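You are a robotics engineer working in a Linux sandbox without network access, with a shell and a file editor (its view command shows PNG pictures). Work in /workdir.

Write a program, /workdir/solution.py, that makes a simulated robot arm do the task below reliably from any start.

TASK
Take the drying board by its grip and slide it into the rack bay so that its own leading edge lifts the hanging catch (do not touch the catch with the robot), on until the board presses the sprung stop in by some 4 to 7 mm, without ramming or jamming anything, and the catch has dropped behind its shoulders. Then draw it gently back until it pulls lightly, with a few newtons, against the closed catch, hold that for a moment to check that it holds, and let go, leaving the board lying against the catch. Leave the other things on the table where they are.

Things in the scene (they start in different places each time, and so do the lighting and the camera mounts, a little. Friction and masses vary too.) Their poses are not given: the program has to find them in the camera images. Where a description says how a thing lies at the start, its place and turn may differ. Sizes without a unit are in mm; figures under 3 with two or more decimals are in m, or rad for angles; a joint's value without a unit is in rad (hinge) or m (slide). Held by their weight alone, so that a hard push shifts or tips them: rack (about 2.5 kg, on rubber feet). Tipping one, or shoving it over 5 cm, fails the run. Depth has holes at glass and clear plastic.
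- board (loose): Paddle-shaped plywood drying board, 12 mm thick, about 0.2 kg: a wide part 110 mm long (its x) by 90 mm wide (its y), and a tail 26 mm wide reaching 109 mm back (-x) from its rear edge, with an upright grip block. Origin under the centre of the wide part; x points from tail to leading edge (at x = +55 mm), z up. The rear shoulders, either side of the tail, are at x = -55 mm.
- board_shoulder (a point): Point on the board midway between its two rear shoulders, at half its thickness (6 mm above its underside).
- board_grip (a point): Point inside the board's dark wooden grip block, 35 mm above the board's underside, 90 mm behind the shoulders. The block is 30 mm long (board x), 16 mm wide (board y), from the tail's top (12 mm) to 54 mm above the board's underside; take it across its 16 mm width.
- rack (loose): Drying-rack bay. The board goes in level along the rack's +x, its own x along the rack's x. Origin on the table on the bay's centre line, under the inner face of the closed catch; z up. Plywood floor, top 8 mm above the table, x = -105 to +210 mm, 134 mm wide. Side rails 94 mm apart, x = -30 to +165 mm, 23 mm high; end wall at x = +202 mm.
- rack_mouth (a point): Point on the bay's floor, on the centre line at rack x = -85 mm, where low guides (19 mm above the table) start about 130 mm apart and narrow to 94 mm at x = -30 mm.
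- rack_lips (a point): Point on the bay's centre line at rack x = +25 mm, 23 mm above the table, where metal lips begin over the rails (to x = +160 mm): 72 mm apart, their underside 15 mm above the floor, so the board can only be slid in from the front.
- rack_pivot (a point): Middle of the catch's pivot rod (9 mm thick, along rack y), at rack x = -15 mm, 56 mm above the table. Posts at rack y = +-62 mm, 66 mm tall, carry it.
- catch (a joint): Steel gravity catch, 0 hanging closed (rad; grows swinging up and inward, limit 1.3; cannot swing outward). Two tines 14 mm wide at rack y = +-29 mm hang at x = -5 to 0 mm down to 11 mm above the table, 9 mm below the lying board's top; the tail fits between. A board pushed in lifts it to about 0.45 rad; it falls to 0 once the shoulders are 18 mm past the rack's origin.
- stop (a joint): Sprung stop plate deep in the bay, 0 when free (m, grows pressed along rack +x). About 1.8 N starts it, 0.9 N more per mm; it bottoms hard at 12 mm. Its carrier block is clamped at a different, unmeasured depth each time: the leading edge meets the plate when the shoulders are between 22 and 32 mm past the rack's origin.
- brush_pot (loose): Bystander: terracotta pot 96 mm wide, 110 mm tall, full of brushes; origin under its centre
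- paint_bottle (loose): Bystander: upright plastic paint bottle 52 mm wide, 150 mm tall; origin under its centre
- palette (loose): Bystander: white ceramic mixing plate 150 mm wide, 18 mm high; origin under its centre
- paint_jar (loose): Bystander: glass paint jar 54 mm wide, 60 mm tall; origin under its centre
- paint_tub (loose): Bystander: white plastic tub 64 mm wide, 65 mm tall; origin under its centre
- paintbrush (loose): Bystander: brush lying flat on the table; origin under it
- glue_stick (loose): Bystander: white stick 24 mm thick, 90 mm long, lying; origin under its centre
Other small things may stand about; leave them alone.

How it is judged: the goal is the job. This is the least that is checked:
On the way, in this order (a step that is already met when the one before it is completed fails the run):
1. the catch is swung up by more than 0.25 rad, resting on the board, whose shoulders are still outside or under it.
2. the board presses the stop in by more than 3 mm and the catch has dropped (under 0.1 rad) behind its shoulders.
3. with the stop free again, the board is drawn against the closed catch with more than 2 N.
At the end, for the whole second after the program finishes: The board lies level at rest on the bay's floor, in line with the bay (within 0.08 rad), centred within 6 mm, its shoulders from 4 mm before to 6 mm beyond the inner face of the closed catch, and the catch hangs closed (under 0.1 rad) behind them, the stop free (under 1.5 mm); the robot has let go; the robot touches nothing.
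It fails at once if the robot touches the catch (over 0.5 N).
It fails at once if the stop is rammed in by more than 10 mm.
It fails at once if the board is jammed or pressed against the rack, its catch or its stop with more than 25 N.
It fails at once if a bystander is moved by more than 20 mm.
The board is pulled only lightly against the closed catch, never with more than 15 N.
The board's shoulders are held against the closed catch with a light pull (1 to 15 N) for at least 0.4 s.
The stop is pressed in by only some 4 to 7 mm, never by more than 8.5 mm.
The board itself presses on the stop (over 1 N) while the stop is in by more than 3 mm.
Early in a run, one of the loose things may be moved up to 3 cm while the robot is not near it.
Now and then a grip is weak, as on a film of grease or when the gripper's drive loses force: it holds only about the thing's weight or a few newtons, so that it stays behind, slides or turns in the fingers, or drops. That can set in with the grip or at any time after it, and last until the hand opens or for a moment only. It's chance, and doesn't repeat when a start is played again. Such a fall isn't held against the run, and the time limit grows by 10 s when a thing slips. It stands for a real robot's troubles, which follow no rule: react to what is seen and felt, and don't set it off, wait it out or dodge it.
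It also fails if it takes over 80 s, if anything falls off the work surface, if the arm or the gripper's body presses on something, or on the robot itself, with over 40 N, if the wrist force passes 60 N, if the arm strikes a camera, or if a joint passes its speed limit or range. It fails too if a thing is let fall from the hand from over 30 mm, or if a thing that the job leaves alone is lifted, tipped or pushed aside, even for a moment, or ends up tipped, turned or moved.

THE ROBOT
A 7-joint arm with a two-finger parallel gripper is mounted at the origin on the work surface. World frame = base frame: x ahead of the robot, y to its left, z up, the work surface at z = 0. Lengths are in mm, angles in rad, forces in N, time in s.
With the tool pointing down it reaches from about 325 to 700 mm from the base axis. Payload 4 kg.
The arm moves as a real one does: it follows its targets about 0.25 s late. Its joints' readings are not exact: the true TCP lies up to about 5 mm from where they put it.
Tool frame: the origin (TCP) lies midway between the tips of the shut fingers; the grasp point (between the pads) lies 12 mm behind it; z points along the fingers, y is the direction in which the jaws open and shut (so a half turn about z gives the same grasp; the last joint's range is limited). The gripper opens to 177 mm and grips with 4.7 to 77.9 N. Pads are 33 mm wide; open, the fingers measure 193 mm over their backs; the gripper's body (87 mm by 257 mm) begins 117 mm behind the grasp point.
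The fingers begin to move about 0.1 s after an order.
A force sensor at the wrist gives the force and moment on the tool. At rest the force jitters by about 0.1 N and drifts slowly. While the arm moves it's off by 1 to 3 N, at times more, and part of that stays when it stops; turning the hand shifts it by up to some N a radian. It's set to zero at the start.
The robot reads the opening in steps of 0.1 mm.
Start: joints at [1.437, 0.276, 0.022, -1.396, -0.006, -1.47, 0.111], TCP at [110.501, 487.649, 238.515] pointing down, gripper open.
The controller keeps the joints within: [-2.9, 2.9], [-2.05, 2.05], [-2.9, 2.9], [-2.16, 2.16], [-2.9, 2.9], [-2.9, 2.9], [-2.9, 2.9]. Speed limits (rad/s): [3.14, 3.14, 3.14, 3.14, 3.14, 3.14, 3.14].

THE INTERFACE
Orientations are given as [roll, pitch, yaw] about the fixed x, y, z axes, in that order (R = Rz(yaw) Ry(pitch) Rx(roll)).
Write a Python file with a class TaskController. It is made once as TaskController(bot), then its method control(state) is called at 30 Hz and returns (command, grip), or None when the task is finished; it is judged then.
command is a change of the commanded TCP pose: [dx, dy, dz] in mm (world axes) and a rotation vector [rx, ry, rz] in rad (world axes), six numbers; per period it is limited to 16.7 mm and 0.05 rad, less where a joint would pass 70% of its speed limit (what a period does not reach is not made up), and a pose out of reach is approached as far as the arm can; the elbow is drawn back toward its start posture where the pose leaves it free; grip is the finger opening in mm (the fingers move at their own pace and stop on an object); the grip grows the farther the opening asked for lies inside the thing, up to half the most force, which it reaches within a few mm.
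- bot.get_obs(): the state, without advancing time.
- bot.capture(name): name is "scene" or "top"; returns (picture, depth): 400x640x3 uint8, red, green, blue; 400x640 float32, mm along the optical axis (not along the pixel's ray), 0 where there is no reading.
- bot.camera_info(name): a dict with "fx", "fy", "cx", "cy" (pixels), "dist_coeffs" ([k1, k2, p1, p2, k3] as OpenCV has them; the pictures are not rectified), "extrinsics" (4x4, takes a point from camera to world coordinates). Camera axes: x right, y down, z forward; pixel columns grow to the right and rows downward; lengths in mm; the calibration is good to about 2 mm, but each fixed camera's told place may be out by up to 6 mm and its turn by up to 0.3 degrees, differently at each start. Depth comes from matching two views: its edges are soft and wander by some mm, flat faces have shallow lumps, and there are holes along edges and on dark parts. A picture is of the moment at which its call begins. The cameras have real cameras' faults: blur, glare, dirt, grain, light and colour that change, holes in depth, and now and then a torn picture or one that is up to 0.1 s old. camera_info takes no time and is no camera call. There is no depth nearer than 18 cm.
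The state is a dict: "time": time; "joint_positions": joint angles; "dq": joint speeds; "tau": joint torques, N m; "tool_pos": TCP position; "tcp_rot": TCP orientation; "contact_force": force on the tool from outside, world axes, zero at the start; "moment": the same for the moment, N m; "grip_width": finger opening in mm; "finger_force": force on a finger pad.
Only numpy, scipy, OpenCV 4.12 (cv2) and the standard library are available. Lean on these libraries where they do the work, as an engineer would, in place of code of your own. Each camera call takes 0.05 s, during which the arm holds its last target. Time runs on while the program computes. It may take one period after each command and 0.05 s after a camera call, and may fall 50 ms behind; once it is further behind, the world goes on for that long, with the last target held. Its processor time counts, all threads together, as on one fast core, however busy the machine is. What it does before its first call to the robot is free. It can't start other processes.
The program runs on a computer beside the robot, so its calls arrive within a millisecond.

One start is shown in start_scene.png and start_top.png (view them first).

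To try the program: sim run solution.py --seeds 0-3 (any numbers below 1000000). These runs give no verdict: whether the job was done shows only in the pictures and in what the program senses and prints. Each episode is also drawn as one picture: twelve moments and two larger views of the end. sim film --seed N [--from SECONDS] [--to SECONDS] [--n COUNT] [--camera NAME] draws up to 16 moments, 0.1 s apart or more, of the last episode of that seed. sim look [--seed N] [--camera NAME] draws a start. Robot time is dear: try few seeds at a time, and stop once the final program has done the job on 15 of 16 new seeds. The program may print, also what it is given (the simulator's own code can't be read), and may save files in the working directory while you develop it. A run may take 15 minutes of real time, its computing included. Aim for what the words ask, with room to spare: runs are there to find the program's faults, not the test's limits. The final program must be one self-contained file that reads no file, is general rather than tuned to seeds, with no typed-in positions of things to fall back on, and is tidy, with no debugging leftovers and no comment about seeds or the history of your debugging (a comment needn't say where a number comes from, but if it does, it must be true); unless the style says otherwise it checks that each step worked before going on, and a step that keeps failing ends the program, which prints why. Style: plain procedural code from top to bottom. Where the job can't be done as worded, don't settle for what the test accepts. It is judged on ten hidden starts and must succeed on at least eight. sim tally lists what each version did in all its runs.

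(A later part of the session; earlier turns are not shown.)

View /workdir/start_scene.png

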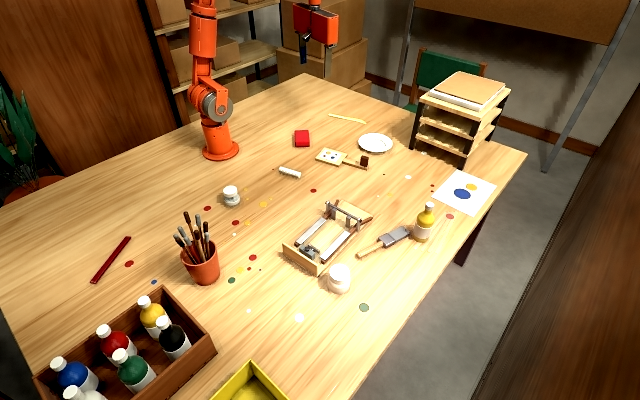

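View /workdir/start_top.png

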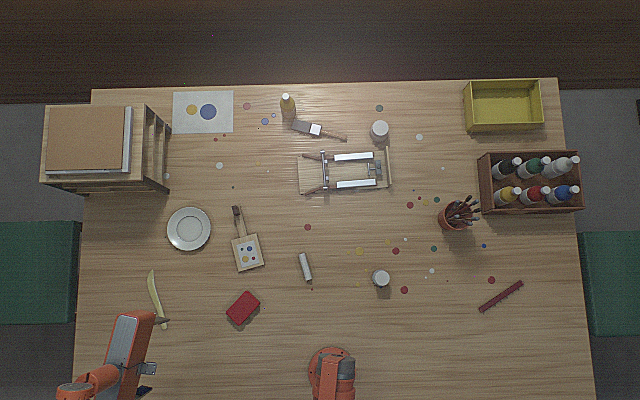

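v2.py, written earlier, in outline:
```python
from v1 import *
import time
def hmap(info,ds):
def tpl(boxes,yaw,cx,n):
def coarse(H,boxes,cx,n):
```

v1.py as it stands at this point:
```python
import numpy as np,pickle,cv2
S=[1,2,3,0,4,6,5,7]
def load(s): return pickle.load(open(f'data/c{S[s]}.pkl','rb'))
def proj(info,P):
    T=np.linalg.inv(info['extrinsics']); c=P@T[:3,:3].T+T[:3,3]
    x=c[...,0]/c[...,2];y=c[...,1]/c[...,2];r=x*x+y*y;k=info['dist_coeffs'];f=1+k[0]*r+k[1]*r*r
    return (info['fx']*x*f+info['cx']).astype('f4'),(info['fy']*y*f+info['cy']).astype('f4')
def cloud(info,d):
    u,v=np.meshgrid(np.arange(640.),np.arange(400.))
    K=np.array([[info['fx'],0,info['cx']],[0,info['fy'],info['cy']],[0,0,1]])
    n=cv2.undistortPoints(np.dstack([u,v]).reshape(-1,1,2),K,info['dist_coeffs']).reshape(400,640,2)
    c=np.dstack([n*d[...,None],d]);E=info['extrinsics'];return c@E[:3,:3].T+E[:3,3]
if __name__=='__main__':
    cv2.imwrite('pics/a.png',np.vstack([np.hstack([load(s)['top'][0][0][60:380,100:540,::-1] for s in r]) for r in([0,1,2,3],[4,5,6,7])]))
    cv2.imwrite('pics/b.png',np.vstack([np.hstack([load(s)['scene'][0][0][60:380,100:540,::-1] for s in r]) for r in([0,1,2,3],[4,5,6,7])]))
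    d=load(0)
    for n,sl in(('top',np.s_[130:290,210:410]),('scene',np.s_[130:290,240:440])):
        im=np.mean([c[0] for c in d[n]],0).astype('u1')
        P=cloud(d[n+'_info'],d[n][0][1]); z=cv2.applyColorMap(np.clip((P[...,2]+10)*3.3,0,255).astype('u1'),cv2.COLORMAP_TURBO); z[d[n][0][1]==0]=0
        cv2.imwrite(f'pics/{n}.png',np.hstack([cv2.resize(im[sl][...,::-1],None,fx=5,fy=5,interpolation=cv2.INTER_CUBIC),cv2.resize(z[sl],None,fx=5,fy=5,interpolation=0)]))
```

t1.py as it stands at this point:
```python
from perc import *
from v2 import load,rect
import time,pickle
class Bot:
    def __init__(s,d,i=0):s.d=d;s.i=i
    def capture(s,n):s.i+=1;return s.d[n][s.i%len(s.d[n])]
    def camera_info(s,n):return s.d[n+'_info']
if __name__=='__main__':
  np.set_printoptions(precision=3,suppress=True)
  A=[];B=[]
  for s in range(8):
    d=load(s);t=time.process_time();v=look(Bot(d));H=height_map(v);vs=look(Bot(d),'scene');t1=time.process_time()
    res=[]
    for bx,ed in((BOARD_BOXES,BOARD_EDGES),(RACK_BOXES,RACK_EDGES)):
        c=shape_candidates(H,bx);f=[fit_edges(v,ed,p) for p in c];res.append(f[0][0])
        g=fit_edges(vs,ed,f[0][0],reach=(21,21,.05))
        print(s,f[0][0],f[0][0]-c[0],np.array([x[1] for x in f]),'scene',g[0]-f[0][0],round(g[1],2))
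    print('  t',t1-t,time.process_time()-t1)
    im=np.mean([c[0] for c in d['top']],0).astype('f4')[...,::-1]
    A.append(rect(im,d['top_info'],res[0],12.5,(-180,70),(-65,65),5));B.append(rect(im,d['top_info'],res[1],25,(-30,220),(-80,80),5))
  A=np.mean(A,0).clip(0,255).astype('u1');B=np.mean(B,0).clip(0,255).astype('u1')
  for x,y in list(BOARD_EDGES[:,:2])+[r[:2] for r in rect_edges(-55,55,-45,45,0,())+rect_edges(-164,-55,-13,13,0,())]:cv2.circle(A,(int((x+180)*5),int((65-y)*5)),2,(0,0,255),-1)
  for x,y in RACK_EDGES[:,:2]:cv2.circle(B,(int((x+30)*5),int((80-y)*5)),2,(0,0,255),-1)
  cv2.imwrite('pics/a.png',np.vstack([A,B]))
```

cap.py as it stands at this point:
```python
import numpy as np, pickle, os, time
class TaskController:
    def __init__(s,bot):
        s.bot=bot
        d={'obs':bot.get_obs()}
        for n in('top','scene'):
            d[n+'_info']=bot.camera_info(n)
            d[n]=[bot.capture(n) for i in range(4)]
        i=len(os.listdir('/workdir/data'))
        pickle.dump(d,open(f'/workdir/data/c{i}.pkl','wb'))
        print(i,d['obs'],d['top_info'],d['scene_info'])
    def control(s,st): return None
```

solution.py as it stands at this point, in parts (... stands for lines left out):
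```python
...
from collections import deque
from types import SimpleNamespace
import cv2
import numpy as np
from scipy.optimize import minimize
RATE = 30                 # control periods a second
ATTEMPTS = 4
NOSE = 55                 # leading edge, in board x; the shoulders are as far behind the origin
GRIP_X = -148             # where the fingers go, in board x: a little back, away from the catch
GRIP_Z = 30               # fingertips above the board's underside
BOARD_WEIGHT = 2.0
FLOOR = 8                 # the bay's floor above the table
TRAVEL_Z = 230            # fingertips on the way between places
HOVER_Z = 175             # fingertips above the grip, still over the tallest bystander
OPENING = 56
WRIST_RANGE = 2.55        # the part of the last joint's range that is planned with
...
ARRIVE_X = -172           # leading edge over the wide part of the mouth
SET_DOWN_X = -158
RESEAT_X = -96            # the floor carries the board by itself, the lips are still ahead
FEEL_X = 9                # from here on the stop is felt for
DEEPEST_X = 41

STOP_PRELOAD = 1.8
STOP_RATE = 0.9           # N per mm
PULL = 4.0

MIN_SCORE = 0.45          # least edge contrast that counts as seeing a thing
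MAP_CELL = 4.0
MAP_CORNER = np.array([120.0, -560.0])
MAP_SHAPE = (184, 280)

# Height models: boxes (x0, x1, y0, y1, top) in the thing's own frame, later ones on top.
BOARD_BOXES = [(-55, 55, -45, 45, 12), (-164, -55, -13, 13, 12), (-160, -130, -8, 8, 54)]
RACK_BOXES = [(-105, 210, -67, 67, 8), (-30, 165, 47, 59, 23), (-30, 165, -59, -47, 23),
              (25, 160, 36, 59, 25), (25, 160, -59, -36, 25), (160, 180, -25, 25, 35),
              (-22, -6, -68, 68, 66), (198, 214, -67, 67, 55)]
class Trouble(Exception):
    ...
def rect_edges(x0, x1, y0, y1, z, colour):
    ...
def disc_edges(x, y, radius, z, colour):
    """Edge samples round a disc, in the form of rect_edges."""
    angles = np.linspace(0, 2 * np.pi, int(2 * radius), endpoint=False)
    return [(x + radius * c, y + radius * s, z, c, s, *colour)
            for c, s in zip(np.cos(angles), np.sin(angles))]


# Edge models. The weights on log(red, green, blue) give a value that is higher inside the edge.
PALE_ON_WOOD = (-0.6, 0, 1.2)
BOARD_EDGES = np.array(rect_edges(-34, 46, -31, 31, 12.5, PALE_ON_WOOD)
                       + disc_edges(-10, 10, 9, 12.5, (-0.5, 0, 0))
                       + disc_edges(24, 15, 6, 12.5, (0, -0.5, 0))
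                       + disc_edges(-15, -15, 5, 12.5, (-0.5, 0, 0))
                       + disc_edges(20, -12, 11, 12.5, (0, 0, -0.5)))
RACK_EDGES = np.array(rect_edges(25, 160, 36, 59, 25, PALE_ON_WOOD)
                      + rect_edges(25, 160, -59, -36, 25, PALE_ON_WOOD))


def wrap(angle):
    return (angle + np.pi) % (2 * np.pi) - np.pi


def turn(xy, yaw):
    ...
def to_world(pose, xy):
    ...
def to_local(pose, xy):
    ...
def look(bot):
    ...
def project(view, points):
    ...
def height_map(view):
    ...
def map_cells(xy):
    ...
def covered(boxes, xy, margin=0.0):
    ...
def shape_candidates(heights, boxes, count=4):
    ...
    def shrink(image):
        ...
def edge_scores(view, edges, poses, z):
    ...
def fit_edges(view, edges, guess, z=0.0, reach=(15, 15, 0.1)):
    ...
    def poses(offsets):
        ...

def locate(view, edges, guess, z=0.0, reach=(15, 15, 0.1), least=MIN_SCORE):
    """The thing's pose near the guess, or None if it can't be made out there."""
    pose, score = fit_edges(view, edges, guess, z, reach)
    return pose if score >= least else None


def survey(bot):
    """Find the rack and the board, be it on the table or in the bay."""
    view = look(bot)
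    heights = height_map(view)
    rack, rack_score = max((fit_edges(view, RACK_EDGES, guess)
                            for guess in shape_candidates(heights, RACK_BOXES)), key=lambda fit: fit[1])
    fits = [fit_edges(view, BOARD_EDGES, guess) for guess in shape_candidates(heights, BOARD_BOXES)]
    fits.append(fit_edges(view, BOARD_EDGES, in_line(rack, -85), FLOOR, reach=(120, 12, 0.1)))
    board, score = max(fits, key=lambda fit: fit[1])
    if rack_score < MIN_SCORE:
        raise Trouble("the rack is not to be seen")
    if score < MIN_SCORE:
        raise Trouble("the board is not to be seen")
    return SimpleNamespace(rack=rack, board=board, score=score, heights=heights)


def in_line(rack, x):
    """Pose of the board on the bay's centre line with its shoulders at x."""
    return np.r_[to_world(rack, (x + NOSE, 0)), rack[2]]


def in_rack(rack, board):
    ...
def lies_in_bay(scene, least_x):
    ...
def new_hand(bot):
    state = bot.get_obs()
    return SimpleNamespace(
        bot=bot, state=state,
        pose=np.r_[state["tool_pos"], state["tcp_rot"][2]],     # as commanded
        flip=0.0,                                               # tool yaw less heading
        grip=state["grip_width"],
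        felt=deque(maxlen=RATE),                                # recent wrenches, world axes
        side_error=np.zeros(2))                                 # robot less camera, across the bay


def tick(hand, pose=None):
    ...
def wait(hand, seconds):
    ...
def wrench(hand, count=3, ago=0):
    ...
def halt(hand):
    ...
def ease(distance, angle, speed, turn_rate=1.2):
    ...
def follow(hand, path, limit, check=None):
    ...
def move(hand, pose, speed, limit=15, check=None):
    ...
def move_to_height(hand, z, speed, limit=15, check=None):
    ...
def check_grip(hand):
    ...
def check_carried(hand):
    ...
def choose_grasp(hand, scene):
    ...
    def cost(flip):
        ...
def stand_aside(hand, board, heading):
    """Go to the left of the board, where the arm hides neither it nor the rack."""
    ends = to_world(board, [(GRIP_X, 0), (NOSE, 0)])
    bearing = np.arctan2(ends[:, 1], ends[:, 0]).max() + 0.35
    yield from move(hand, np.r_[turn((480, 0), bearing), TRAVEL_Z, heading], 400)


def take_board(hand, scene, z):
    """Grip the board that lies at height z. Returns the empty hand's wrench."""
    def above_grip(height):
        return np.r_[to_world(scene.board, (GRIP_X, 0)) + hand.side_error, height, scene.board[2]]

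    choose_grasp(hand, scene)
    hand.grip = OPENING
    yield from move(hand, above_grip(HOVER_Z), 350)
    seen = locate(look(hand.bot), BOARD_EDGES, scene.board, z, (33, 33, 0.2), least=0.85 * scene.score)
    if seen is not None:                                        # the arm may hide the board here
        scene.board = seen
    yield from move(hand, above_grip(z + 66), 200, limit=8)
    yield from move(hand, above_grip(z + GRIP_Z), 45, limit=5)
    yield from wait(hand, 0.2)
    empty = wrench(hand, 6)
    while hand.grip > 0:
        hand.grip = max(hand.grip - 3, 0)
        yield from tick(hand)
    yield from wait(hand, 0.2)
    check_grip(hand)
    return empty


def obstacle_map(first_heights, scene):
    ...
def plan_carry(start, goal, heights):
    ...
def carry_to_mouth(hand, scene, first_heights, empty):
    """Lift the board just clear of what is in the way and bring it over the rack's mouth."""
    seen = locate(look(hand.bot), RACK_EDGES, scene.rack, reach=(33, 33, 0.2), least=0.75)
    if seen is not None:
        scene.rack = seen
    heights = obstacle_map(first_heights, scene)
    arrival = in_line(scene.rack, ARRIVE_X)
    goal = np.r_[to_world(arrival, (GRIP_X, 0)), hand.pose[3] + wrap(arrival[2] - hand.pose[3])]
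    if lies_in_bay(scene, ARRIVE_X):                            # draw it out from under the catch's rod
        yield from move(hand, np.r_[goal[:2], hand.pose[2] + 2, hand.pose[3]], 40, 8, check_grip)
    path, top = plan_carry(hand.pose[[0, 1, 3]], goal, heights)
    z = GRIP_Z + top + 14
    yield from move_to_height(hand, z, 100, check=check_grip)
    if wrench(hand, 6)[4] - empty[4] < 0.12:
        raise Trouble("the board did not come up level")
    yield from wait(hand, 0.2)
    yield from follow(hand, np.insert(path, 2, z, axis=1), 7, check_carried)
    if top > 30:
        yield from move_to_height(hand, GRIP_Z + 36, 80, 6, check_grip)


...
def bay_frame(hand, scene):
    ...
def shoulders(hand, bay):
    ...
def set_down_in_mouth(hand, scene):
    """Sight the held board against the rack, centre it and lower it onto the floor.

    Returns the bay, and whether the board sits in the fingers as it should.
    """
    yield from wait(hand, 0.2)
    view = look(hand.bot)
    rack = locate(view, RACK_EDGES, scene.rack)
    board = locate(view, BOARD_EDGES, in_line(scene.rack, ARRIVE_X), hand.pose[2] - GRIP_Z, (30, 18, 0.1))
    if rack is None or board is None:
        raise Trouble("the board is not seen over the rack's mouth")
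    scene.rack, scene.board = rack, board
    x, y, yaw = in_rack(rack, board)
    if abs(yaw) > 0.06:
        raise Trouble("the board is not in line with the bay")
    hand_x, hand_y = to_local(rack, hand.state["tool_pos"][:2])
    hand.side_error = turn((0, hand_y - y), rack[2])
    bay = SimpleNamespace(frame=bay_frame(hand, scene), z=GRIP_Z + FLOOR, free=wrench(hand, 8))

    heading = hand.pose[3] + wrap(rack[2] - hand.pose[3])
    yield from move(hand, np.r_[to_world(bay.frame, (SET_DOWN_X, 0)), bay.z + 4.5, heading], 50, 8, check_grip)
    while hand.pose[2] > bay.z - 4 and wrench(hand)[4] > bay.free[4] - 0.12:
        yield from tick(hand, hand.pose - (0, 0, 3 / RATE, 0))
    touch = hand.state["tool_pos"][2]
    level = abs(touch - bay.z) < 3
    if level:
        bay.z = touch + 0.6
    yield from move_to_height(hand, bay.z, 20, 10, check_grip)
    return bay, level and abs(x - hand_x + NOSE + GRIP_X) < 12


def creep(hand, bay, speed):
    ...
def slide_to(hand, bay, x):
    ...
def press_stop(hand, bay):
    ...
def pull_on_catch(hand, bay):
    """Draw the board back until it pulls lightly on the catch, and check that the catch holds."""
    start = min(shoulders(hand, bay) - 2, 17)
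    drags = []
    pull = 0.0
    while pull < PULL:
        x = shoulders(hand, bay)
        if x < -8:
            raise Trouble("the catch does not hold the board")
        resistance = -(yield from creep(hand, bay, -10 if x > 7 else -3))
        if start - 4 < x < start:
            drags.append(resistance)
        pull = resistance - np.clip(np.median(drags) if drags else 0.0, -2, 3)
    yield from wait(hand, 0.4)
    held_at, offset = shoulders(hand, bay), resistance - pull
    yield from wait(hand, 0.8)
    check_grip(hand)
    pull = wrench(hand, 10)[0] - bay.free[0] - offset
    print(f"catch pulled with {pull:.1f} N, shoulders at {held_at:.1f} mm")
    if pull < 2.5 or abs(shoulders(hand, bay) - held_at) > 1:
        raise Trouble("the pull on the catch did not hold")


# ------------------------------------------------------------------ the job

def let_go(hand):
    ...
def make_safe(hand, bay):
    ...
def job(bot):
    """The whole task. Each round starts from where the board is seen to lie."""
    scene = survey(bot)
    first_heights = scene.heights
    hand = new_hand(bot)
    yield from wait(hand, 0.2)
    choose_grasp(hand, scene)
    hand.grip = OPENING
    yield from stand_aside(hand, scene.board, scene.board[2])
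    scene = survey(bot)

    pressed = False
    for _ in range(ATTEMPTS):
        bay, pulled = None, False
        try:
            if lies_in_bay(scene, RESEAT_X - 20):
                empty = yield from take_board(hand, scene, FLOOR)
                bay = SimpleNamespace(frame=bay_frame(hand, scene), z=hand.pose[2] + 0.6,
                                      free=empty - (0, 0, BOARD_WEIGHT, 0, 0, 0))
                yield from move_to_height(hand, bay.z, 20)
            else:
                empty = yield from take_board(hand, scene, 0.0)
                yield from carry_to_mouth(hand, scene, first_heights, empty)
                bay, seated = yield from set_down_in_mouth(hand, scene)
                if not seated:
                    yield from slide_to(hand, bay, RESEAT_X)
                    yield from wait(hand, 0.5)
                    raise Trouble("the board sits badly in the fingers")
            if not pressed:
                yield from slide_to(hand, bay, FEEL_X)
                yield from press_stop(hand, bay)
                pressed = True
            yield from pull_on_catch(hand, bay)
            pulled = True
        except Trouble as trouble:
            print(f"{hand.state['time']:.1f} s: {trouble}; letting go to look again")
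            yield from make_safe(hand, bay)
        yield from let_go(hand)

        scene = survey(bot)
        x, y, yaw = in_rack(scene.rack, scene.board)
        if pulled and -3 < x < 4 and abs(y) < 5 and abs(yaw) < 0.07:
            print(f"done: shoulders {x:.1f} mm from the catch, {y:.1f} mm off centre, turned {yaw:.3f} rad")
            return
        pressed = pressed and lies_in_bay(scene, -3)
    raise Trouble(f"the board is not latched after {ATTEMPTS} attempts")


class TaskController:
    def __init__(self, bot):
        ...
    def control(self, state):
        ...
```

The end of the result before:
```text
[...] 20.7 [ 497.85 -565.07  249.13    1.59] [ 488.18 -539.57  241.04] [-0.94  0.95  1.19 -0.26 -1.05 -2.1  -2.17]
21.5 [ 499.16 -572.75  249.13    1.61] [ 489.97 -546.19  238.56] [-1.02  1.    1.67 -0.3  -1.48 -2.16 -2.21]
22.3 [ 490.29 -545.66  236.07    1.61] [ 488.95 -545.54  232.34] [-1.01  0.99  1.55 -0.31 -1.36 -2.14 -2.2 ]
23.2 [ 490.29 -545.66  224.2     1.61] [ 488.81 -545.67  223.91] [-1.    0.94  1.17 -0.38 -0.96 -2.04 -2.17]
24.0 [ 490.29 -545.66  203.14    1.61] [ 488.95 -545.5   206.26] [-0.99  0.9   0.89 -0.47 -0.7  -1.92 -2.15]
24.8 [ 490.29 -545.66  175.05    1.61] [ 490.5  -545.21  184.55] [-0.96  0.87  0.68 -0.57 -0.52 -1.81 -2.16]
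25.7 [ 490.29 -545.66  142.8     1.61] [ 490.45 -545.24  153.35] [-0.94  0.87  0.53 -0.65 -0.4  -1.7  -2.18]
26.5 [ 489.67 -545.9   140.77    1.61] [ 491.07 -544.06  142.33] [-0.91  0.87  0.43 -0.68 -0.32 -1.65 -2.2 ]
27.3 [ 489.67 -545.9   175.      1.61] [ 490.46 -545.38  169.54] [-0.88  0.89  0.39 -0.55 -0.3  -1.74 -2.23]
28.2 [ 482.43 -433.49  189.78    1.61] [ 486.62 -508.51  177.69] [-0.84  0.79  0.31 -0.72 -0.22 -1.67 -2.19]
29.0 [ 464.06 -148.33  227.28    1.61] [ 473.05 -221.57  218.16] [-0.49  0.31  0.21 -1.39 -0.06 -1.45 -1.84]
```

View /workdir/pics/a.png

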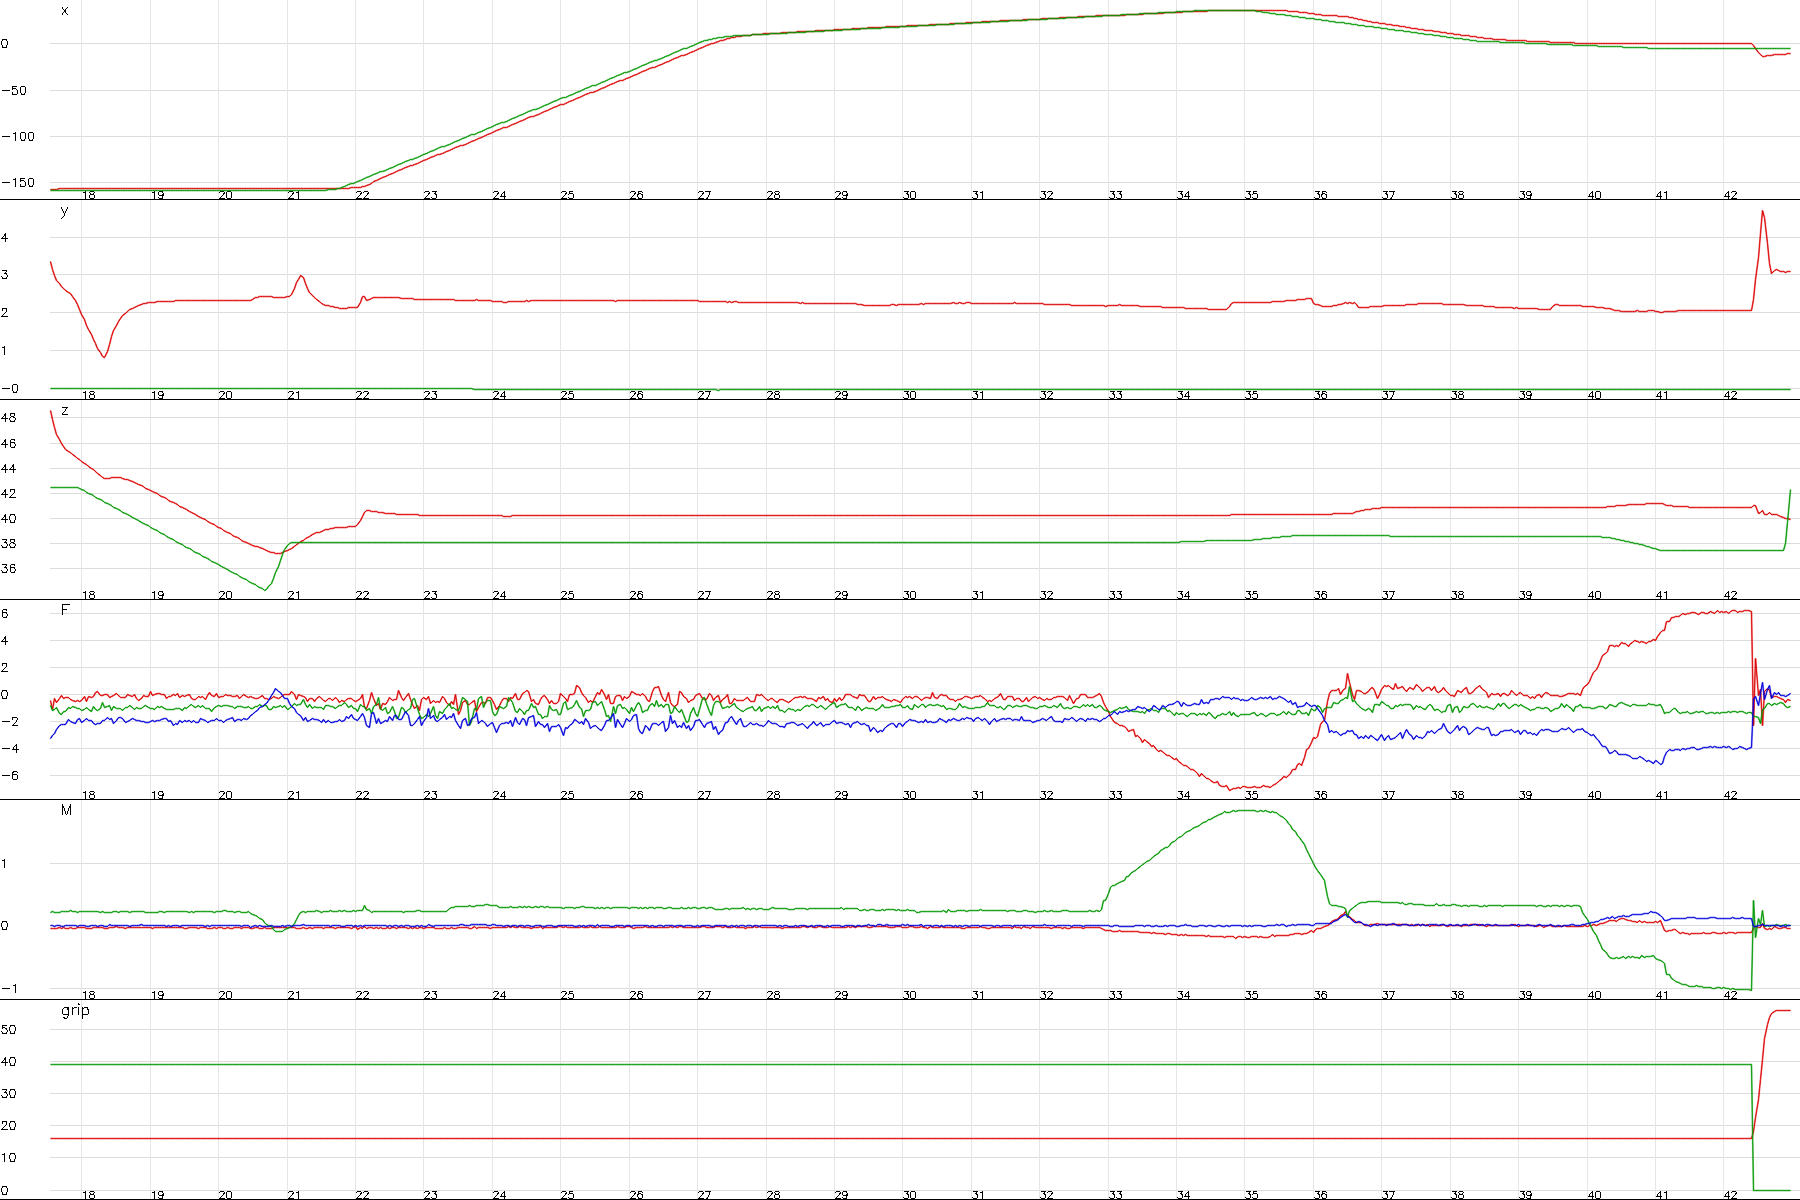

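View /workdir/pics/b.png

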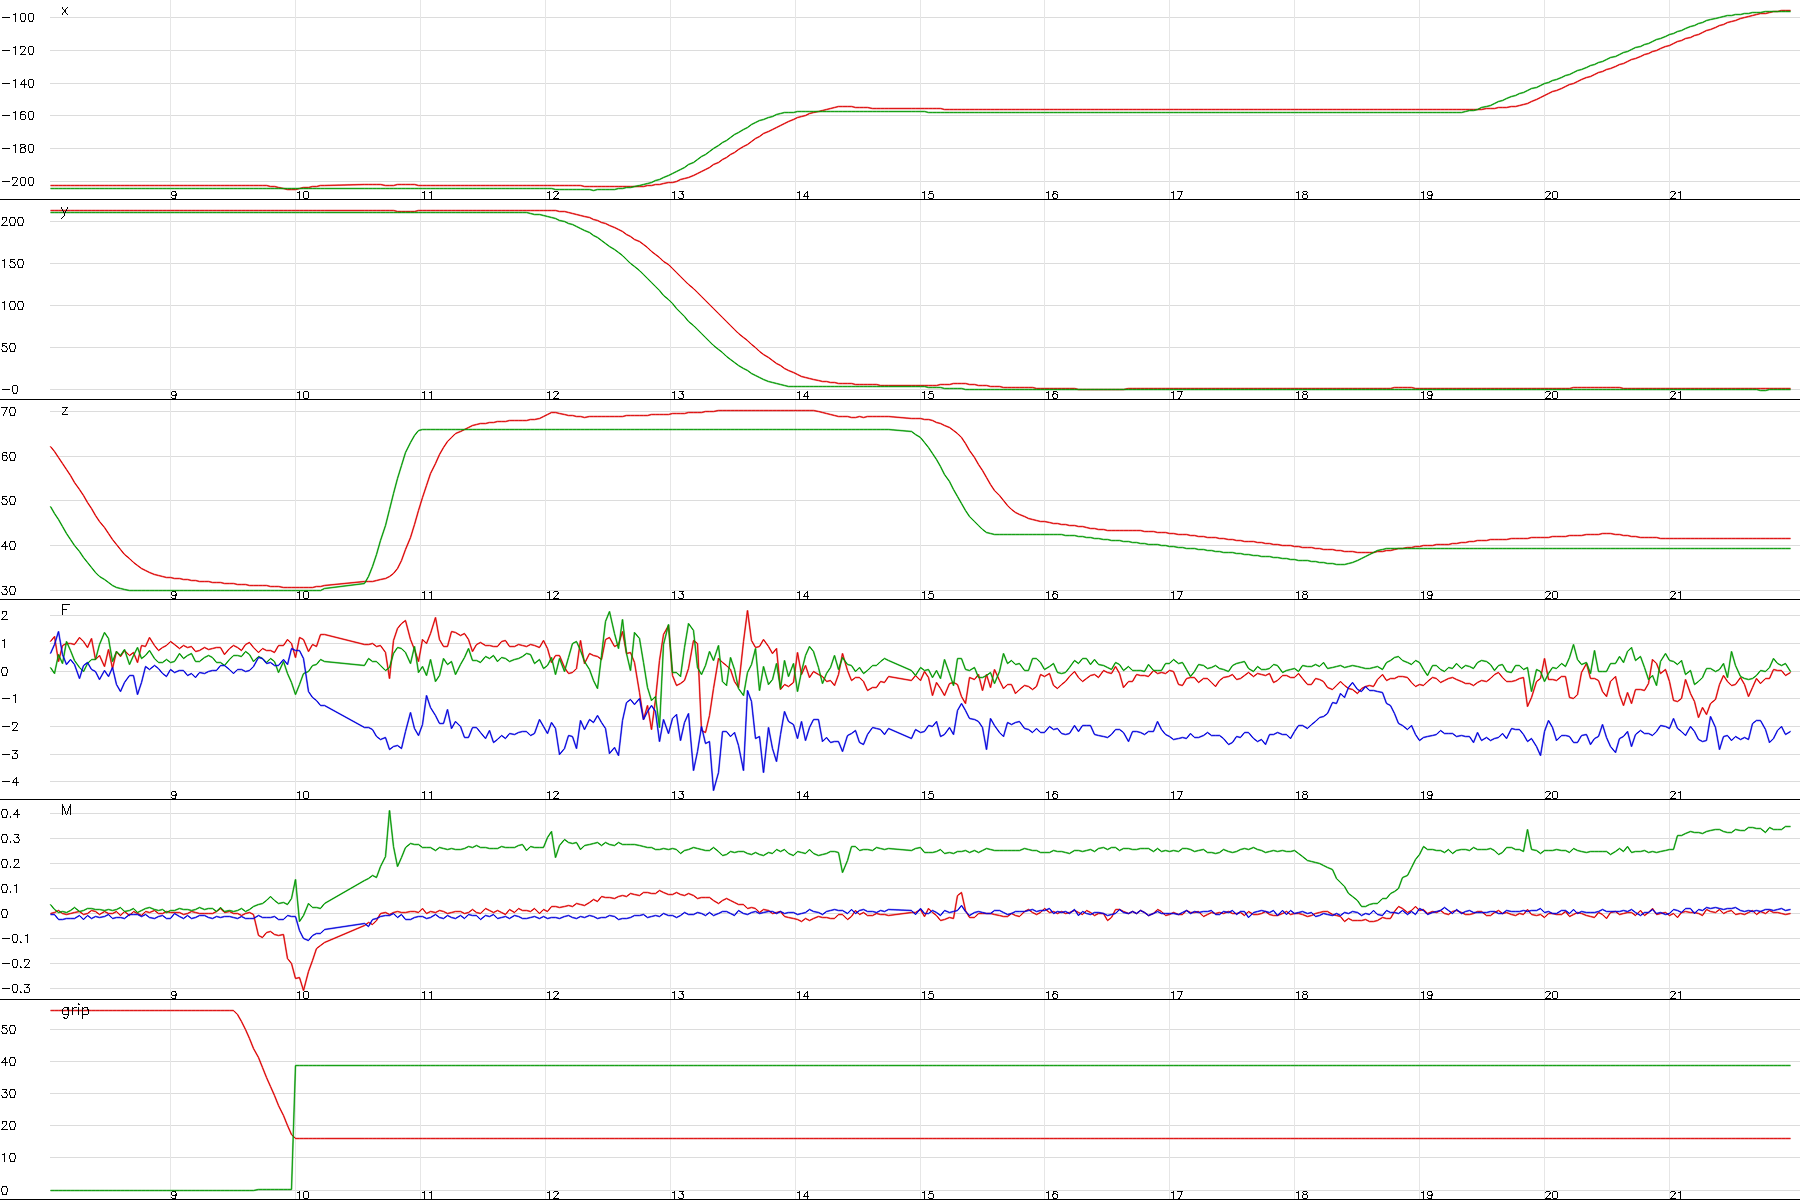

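```bash
cd /workdir; cat > t5.py <<'E'
from solution import *;import pickle
from v2 import load,rect
from v1 import cloud,proj
np.set_printoptions(precision=2,suppress=True,linewidth=200)
rows=[]
for f,s in(('581',1),('361',0)):
    L,P,r=pickle.load(open(f'log_{f}.pkl','rb'));info=load(s)['top_info'];row=[]
    for k,tag in(('hover','hover'),('grasp','close'),('mouth','low'),('hold','hold'),('end','open')):
        st=[l for l in L if l[0]==tag][-1][2];p=st['tool_pos'];pose=np.r_[p[:2],st['tcp_rot'][2]]
        C=cloud(info,P[k]['top'][1]);l=to_local(pose,C[...,:2]);m=(abs(l[...,0])<20)&(abs(l[...,1])>70)&(abs(l[...,1])<110)&(C[...,2]-p[2]>150)&(C[...,2]-p[2]<300)
        h=np.median(C[m][:,2])-p[2];print(k,h,m.sum())
        row.append(rect(P[k]['top'][0][...,::-1].copy(),info,pose,p[2]+H if (H:=0) else p[2]+h,(-70,70),(-150,150),2.5))
    rows.append(np.hstack(row))
cv2.imwrite('pics/a.png',np.vstack(rows))
E
python3 t5.py; sim run cap.py --seeds 8-27 | grep -c ran
```

View /workdir/pics/a.png

```text
hover 245.45693959976956 274
grasp 243.68497627737773 283
mouth 242.20636802873227 387
hold 240.4089912962521 321
end 242.39623851552875 385
hover 247.41352280626936 275
grasp 246.38898486623924 245
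mouth 245.26885311894438 181
hold 247.83583618619008 213
end 246.40536256536421 269
20
```

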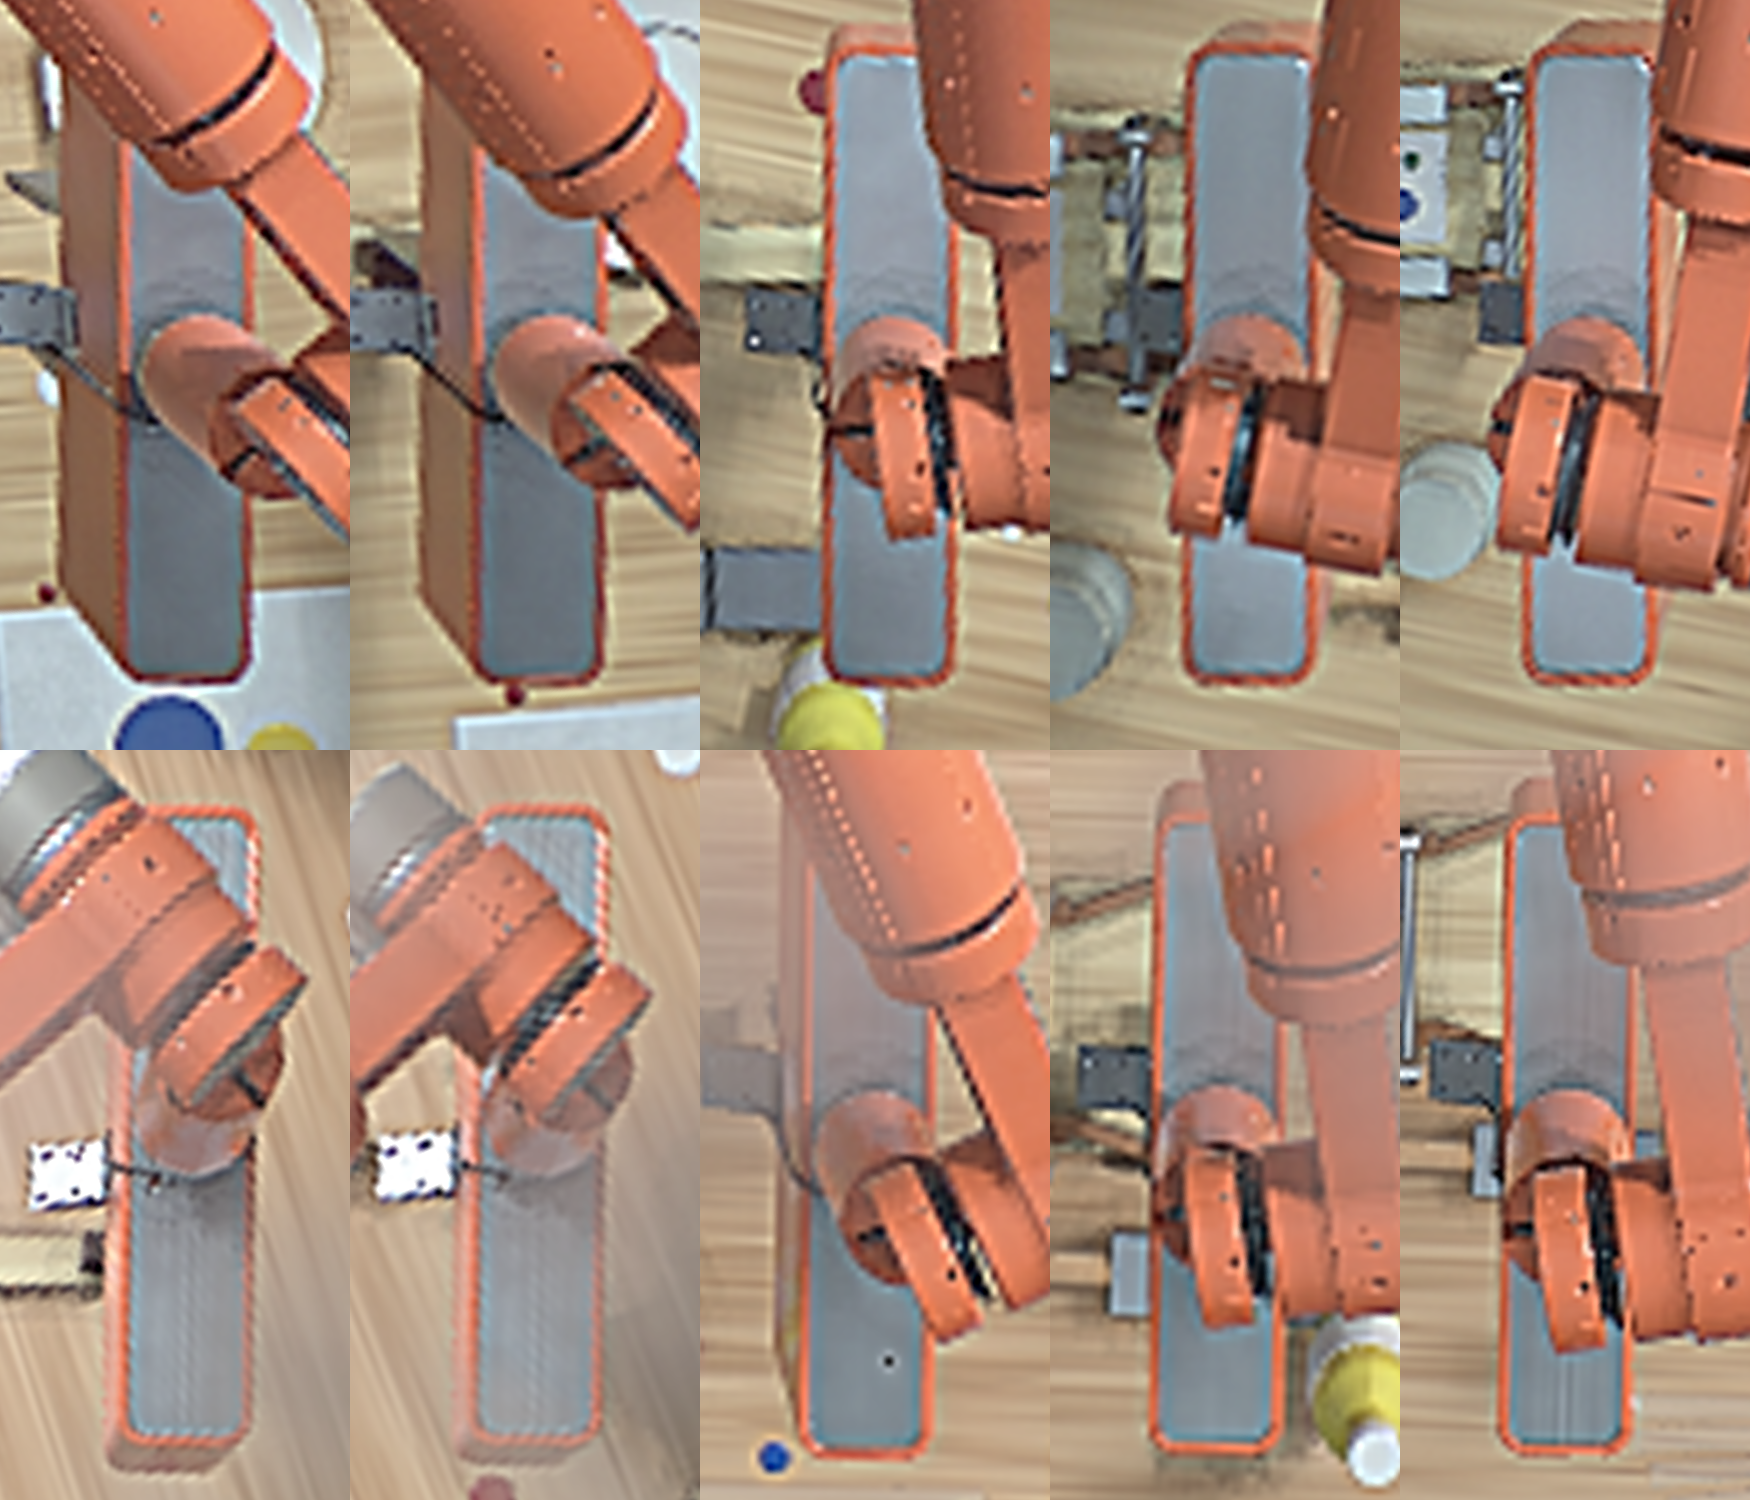

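```bash
cd /workdir; python3 - <<'E'
s=open('solution.py').read()
def rep(a,b):
    global s
    assert s.count(a)==1,(s.count(a),a)
    s=s.replace(a,b)
rep('''                      + rect_edges(25, 160, -59, -36, 25, PALE_ON_WOOD))
''','''                      + rect_edges(25, 160, -59, -36, 25, PALE_ON_WOOD))
PLATE_EDGES = np.array(rect_edges(-23, 23, -124, 124, 243, (-0.6, 0, 0.6)))
''')
rep('''# Edge models. The weights''','''# Edge models: the painted sheet on the board, the rack's metal lips, and the grey plate on top
# of the gripper's orange body (its height taken from the fingertips).
# The weights''')
a=s.index('def survey(bot)');b=s.index('def in_line')
s=s[:a]+'''def find_rack(view, heights):
    """The lips look the same from either end, so of the good edge fits the best shape wins."""
    fits = [fit_edges(view, RACK_EDGES, guess) for guess in shape_candidates(heights, RACK_BOXES)]
    least = max(0.9 * max(score for _, score in fits), MIN_SCORE)
    return next((pose for pose, score in fits if score >= least), None)


def survey(bot, rack=None):
    """Find the rack (near its last pose, if given) and the board, on the table or in the bay."""
    view = look(bot)
    heights = height_map(view)
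    rack = find_rack(view, heights) if rack is None else locate(view, RACK_EDGES, rack, reach=SHIFTED)
    if rack is None:
        raise Trouble("the rack is not to be seen")
    fits = [fit_edges(view, BOARD_EDGES, guess) for guess in shape_candidates(heights, BOARD_BOXES)]
    fits.append(fit_edges(view, BOARD_EDGES, in_line(rack, -85), FLOOR, reach=(120, 12, 0.1)))
    board, score = max(fits, key=lambda fit: fit[1])
    if score < MIN_SCORE:
        raise Trouble("the board is not to be seen")
    return SimpleNamespace(rack=rack, board=board, score=score, heights=heights, view=view)


def calibrate(hand, view):
    """Compare where the camera sees the resting gripper with where the arm says it is."""
    told = hand.state["tool_pos"]
    seen = locate(view, PLATE_EDGES, np.r_[told[:2], hand.state["tcp_rot"][2]], told[2], (18, 18, 0), least=0.3)
    if seen is not None:
        hand.camera_error = told[:2] - seen[:2]


'''+s[b:]
rep('''MAP_CELL = 4.0''','''SHIFTED = (36, 36, 0.25)  # search reach for a thing that may have been moved
MAP_CELL = 4.0''')
rep('''        side_error=np.zeros(2))                                 # robot less camera, across the bay''','''        camera_error=np.zeros(2))                               # a place to the arm less to the camera''')
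rep('''(GRIP_X, 0)) + hand.side_error''','''(GRIP_X, 0)) + hand.camera_error''')
rep('''    seen = locate(look(hand.bot), BOARD_EDGES, scene.board, z, (33, 33, 0.2), least=0.85 * scene.score)
''','''    view = look(hand.bot)
    calibrate(hand, view)
    seen = locate(view, BOARD_EDGES, scene.board, z, SHIFTED, least=0.85 * scene.score)
''')
rep("reach=(33, 33, 0.2), least=0.75","reach=SHIFTED, least=0.75")
rep('''    goal = np.r_[to_world(arrival, (GRIP_X, 0)), hand.pose[3] + wrap(arrival[2] - hand.pose[3])]''','''    goal = np.r_[to_world(arrival, (GRIP_X, 0)) + hand.camera_error,
                 hand.pose[3] + wrap(arrival[2] - hand.pose[3])]''')
rep('''    hand_x, hand_y = to_local(rack, hand.state["tool_pos"][:2])
    hand.side_error = turn((0, hand_y - y), rack[2])
''','''    calibrate(hand, view)
    grip_x = to_local(board, hand.state["tool_pos"][:2] - hand.camera_error)[0]
''')
rep("level and abs(x - hand_x + NOSE + GRIP_X) < 12","level and abs(grip_x - GRIP_X) < 8")
rep('''    x, y, yaw = in_rack(rack, board)
    if abs(yaw) > 0.06:''','''    if abs(wrap(board[2] - rack[2])) > 0.06:''')
rep('''    scene = survey(bot)

    pressed''','''    scene = survey(bot, scene.rack)
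    calibrate(hand, scene.view)
    hand.pose = np.r_[hand.state["tool_pos"], hand.pose[3] + wrap(hand.state["tcp_rot"][2] - hand.flip - hand.pose[3])]

    pressed''')
rep('''        scene = survey(bot)
        x, y''','''        scene = survey(bot, scene.rack)
        x, y''')
rep('''        raise Trouble("the pull on the catch did not hold")
''','''        raise Trouble("the pull on the catch did not hold")
    for _ in range(2 * RATE):                                   # or the arm springs back on letting go
        if -(yield from creep(hand, bay, 4)) - offset < 2:
            break
''')
rep('''    yield from move(hand, np.r_[turn((480, 0), bearing), TRAVEL_Z, heading], 400)
''','''    yield from move(hand, np.r_[turn((480, 0), bearing), TRAVEL_Z, heading], 400)
    yield from wait(hand, 0.3)
''')
open('solution.py','w').write(s)
E
cat > t6.py <<'E'
import solution as S
from solution import *;import pickle,glob
from t1 import Bot,load
np.set_printoptions(precision=2,suppress=True,linewidth=200)
for f,s in(('581',1),('361',0)):
    L,P,r=pickle.load(open(f'log_{f}.pkl','rb'));info=load(s)['top_info']
    for k,tag in(('hover','hover'),('grasp','close'),('mouth','low'),('hold','hold'),('end','open')):
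        st=[l for l in L if l[0]==tag][-1][2];p=st['tool_pos'];pose=np.r_[p[:2],st['tcp_rot'][2]]
        v=look(Bot({'top':[P[k]['top']],'top_info':info}));q,sc=fit_edges(v,PLATE_EDGES,pose,p[2],(18,18,0));print(k,(pose-q)*(1,1,1000),round(sc,2))
import builtins
mis=[]
def srt(x):
    x=builtins.sorted(x);o=[b for b in x if abs(wrap(b[3]-x[0][3]))>.6];mis.append((x[0][0],o[0][0]));return x
S.sorted=srt
ims=[]
for i in range(28):
    d=pickle.load(open(f'data/c{i}.pkl','rb'));mis.clear();sc=survey(Bot(d))
    rs=fit_edges(sc.view,RACK_EDGES,sc.rack)[1]
    h=SimpleNamespace(pose=np.array([0,0,0,1.353]),flip=0);choose_grasp(h,sc)
    a=in_line(sc.rack,ARRIVE_X);start=np.r_[to_world(sc.board,(GRIP_X,0)),sc.board[2]];goal=np.r_[to_world(a,(GRIP_X,0)),start[2]+wrap(a[2]-start[2])]
    H=obstacle_map(sc.heights,sc);path,top=plan_carry(start,goal,H)
    g=np.stack(np.meshgrid(np.arange(-170,60,4.),np.arange(-50,50,4.)),-1);g=g[covered(BOARD_BOXES,g,5)>0]
    lane=H[map_cells(to_world(in_line(sc.rack,SET_DOWN_X),g[g[:,0]<-10]))].max()
    g=np.stack(np.meshgrid(np.arange(-20,20,4.),np.arange(-40,40,4.)),-1);fing=H[map_cells(to_world(start,g))].max()
    g=np.stack(np.meshgrid(np.arange(-30,30,4.),np.arange(-130,130,4.)),-1);body=H[map_cells(to_world(start,g))].max()
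    print(i,sc.rack,round(rs,2),sc.board,round(sc.score,2),np.ravel(mis),'flip',round(h.flip),'top',round(float(top)),'r',np.linalg.norm(path[:,:2],axis=1).max().round(),'lane/fing/body',np.round([lane,fing,body]))
E
OMP_NUM_THREADS=1 python3 t6.py
```

```text
hover [ 4.89 -5.25  9.06] 0.54
grasp [ 3.58 -5.89  5.8 ] 0.54
mouth [ 5.2  -5.08  4.67] 0.71
hold [ 7.24 -9.4   8.27] 0.64
end [ 5.86 -5.44  8.97] 0.65
hover [-5.61  1.16 13.65] 0.46
grasp [-5.36  1.19 11.53] 0.43
mouth [-5.43  2.43 13.56] 0.47
hold [-4.4   2.55 12.67] 0.57
end [-4.88  2.68 10.23] 0.6
0 [ 481.06 -123.14   -1.53] 0.89 [612.01 147.81   0.07] 0.79 [0.12 0.37 0.12 0.32] flip 0 top 25 r 491.0 lane/fing/body [24.  4.  7.]
1 [641.06 -66.23  -1.54] 0.92 [361.53 280.35   2.82] 0.74 [0.15 0.3  0.12 0.34] flip -3 top 22 r 665.0 lane/fing/body [7. 4. 8.]
2 [ 591.88 -136.16   -1.37] 0.91 [581.   198.13  -1.65] 0.75 [0.15 0.28 0.17 0.44] flip 3 top 22 r 685.0 lane/fing/body [6. 4. 9.]
3 [ 499.78 -185.86   -1.4 ] 0.84 [517.01 146.22  -2.84] 0.71 [0.13 0.26 0.08 0.41] flip 3 top 22 r 685.0 lane/fing/body [ 8.  5. 18.]
4 [ 617.35 -203.86   -1.76] 0.97 [466.22 164.91   2.52] 0.78 [0.11 0.33 0.12 0.29] flip -3 top 22 r 682.0 lane/fing/body [8. 5. 8.]
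5 [476.5  -27.38  -1.62] 0.96 [541.03 189.68  -0.05] 0.73 [0.12 0.27 0.14 0.4 ] flip 0 top 22 r 544.0 lane/fing/body [ 5.  5. 24.]
6 [626.95 -70.65  -1.67] 0.91 [505.66 159.11   2.96] 0.68 [0.11 0.26 0.09 0.44] flip -3 top 22 r 688.0 lane/fing/body [ 5.  4. 15.]
7 [ 585.57 -188.52   -1.39] 0.94 [585.23  84.5   -1.83] 0.8 [0.11 0.24 0.1  0.44] flip 3 top 22 r 663.0 lane/fing/body [5. 4. 8.]
8 [478.33 -75.83  -1.45] 0.95 [605.47 233.    -0.13] 0.76 [0.11 0.25 0.1  0.39] flip 0 top 22 r 523.0 lane/fing/body [6. 3. 7.]
Traceback (most recent call last):
  File "/workdir/t6.py", line 17, in <module>
    d=pickle.load(open(f'data/c{i}.pkl','rb'));mis.clear();sc=survey(Bot(d))
                                                              ~~~~~~^^^^^^^^
  File "/workdir/solution.py", line 246, in survey
    raise Trouble("the board is not to be seen")
solution.Trouble: the board is not to be seen
```

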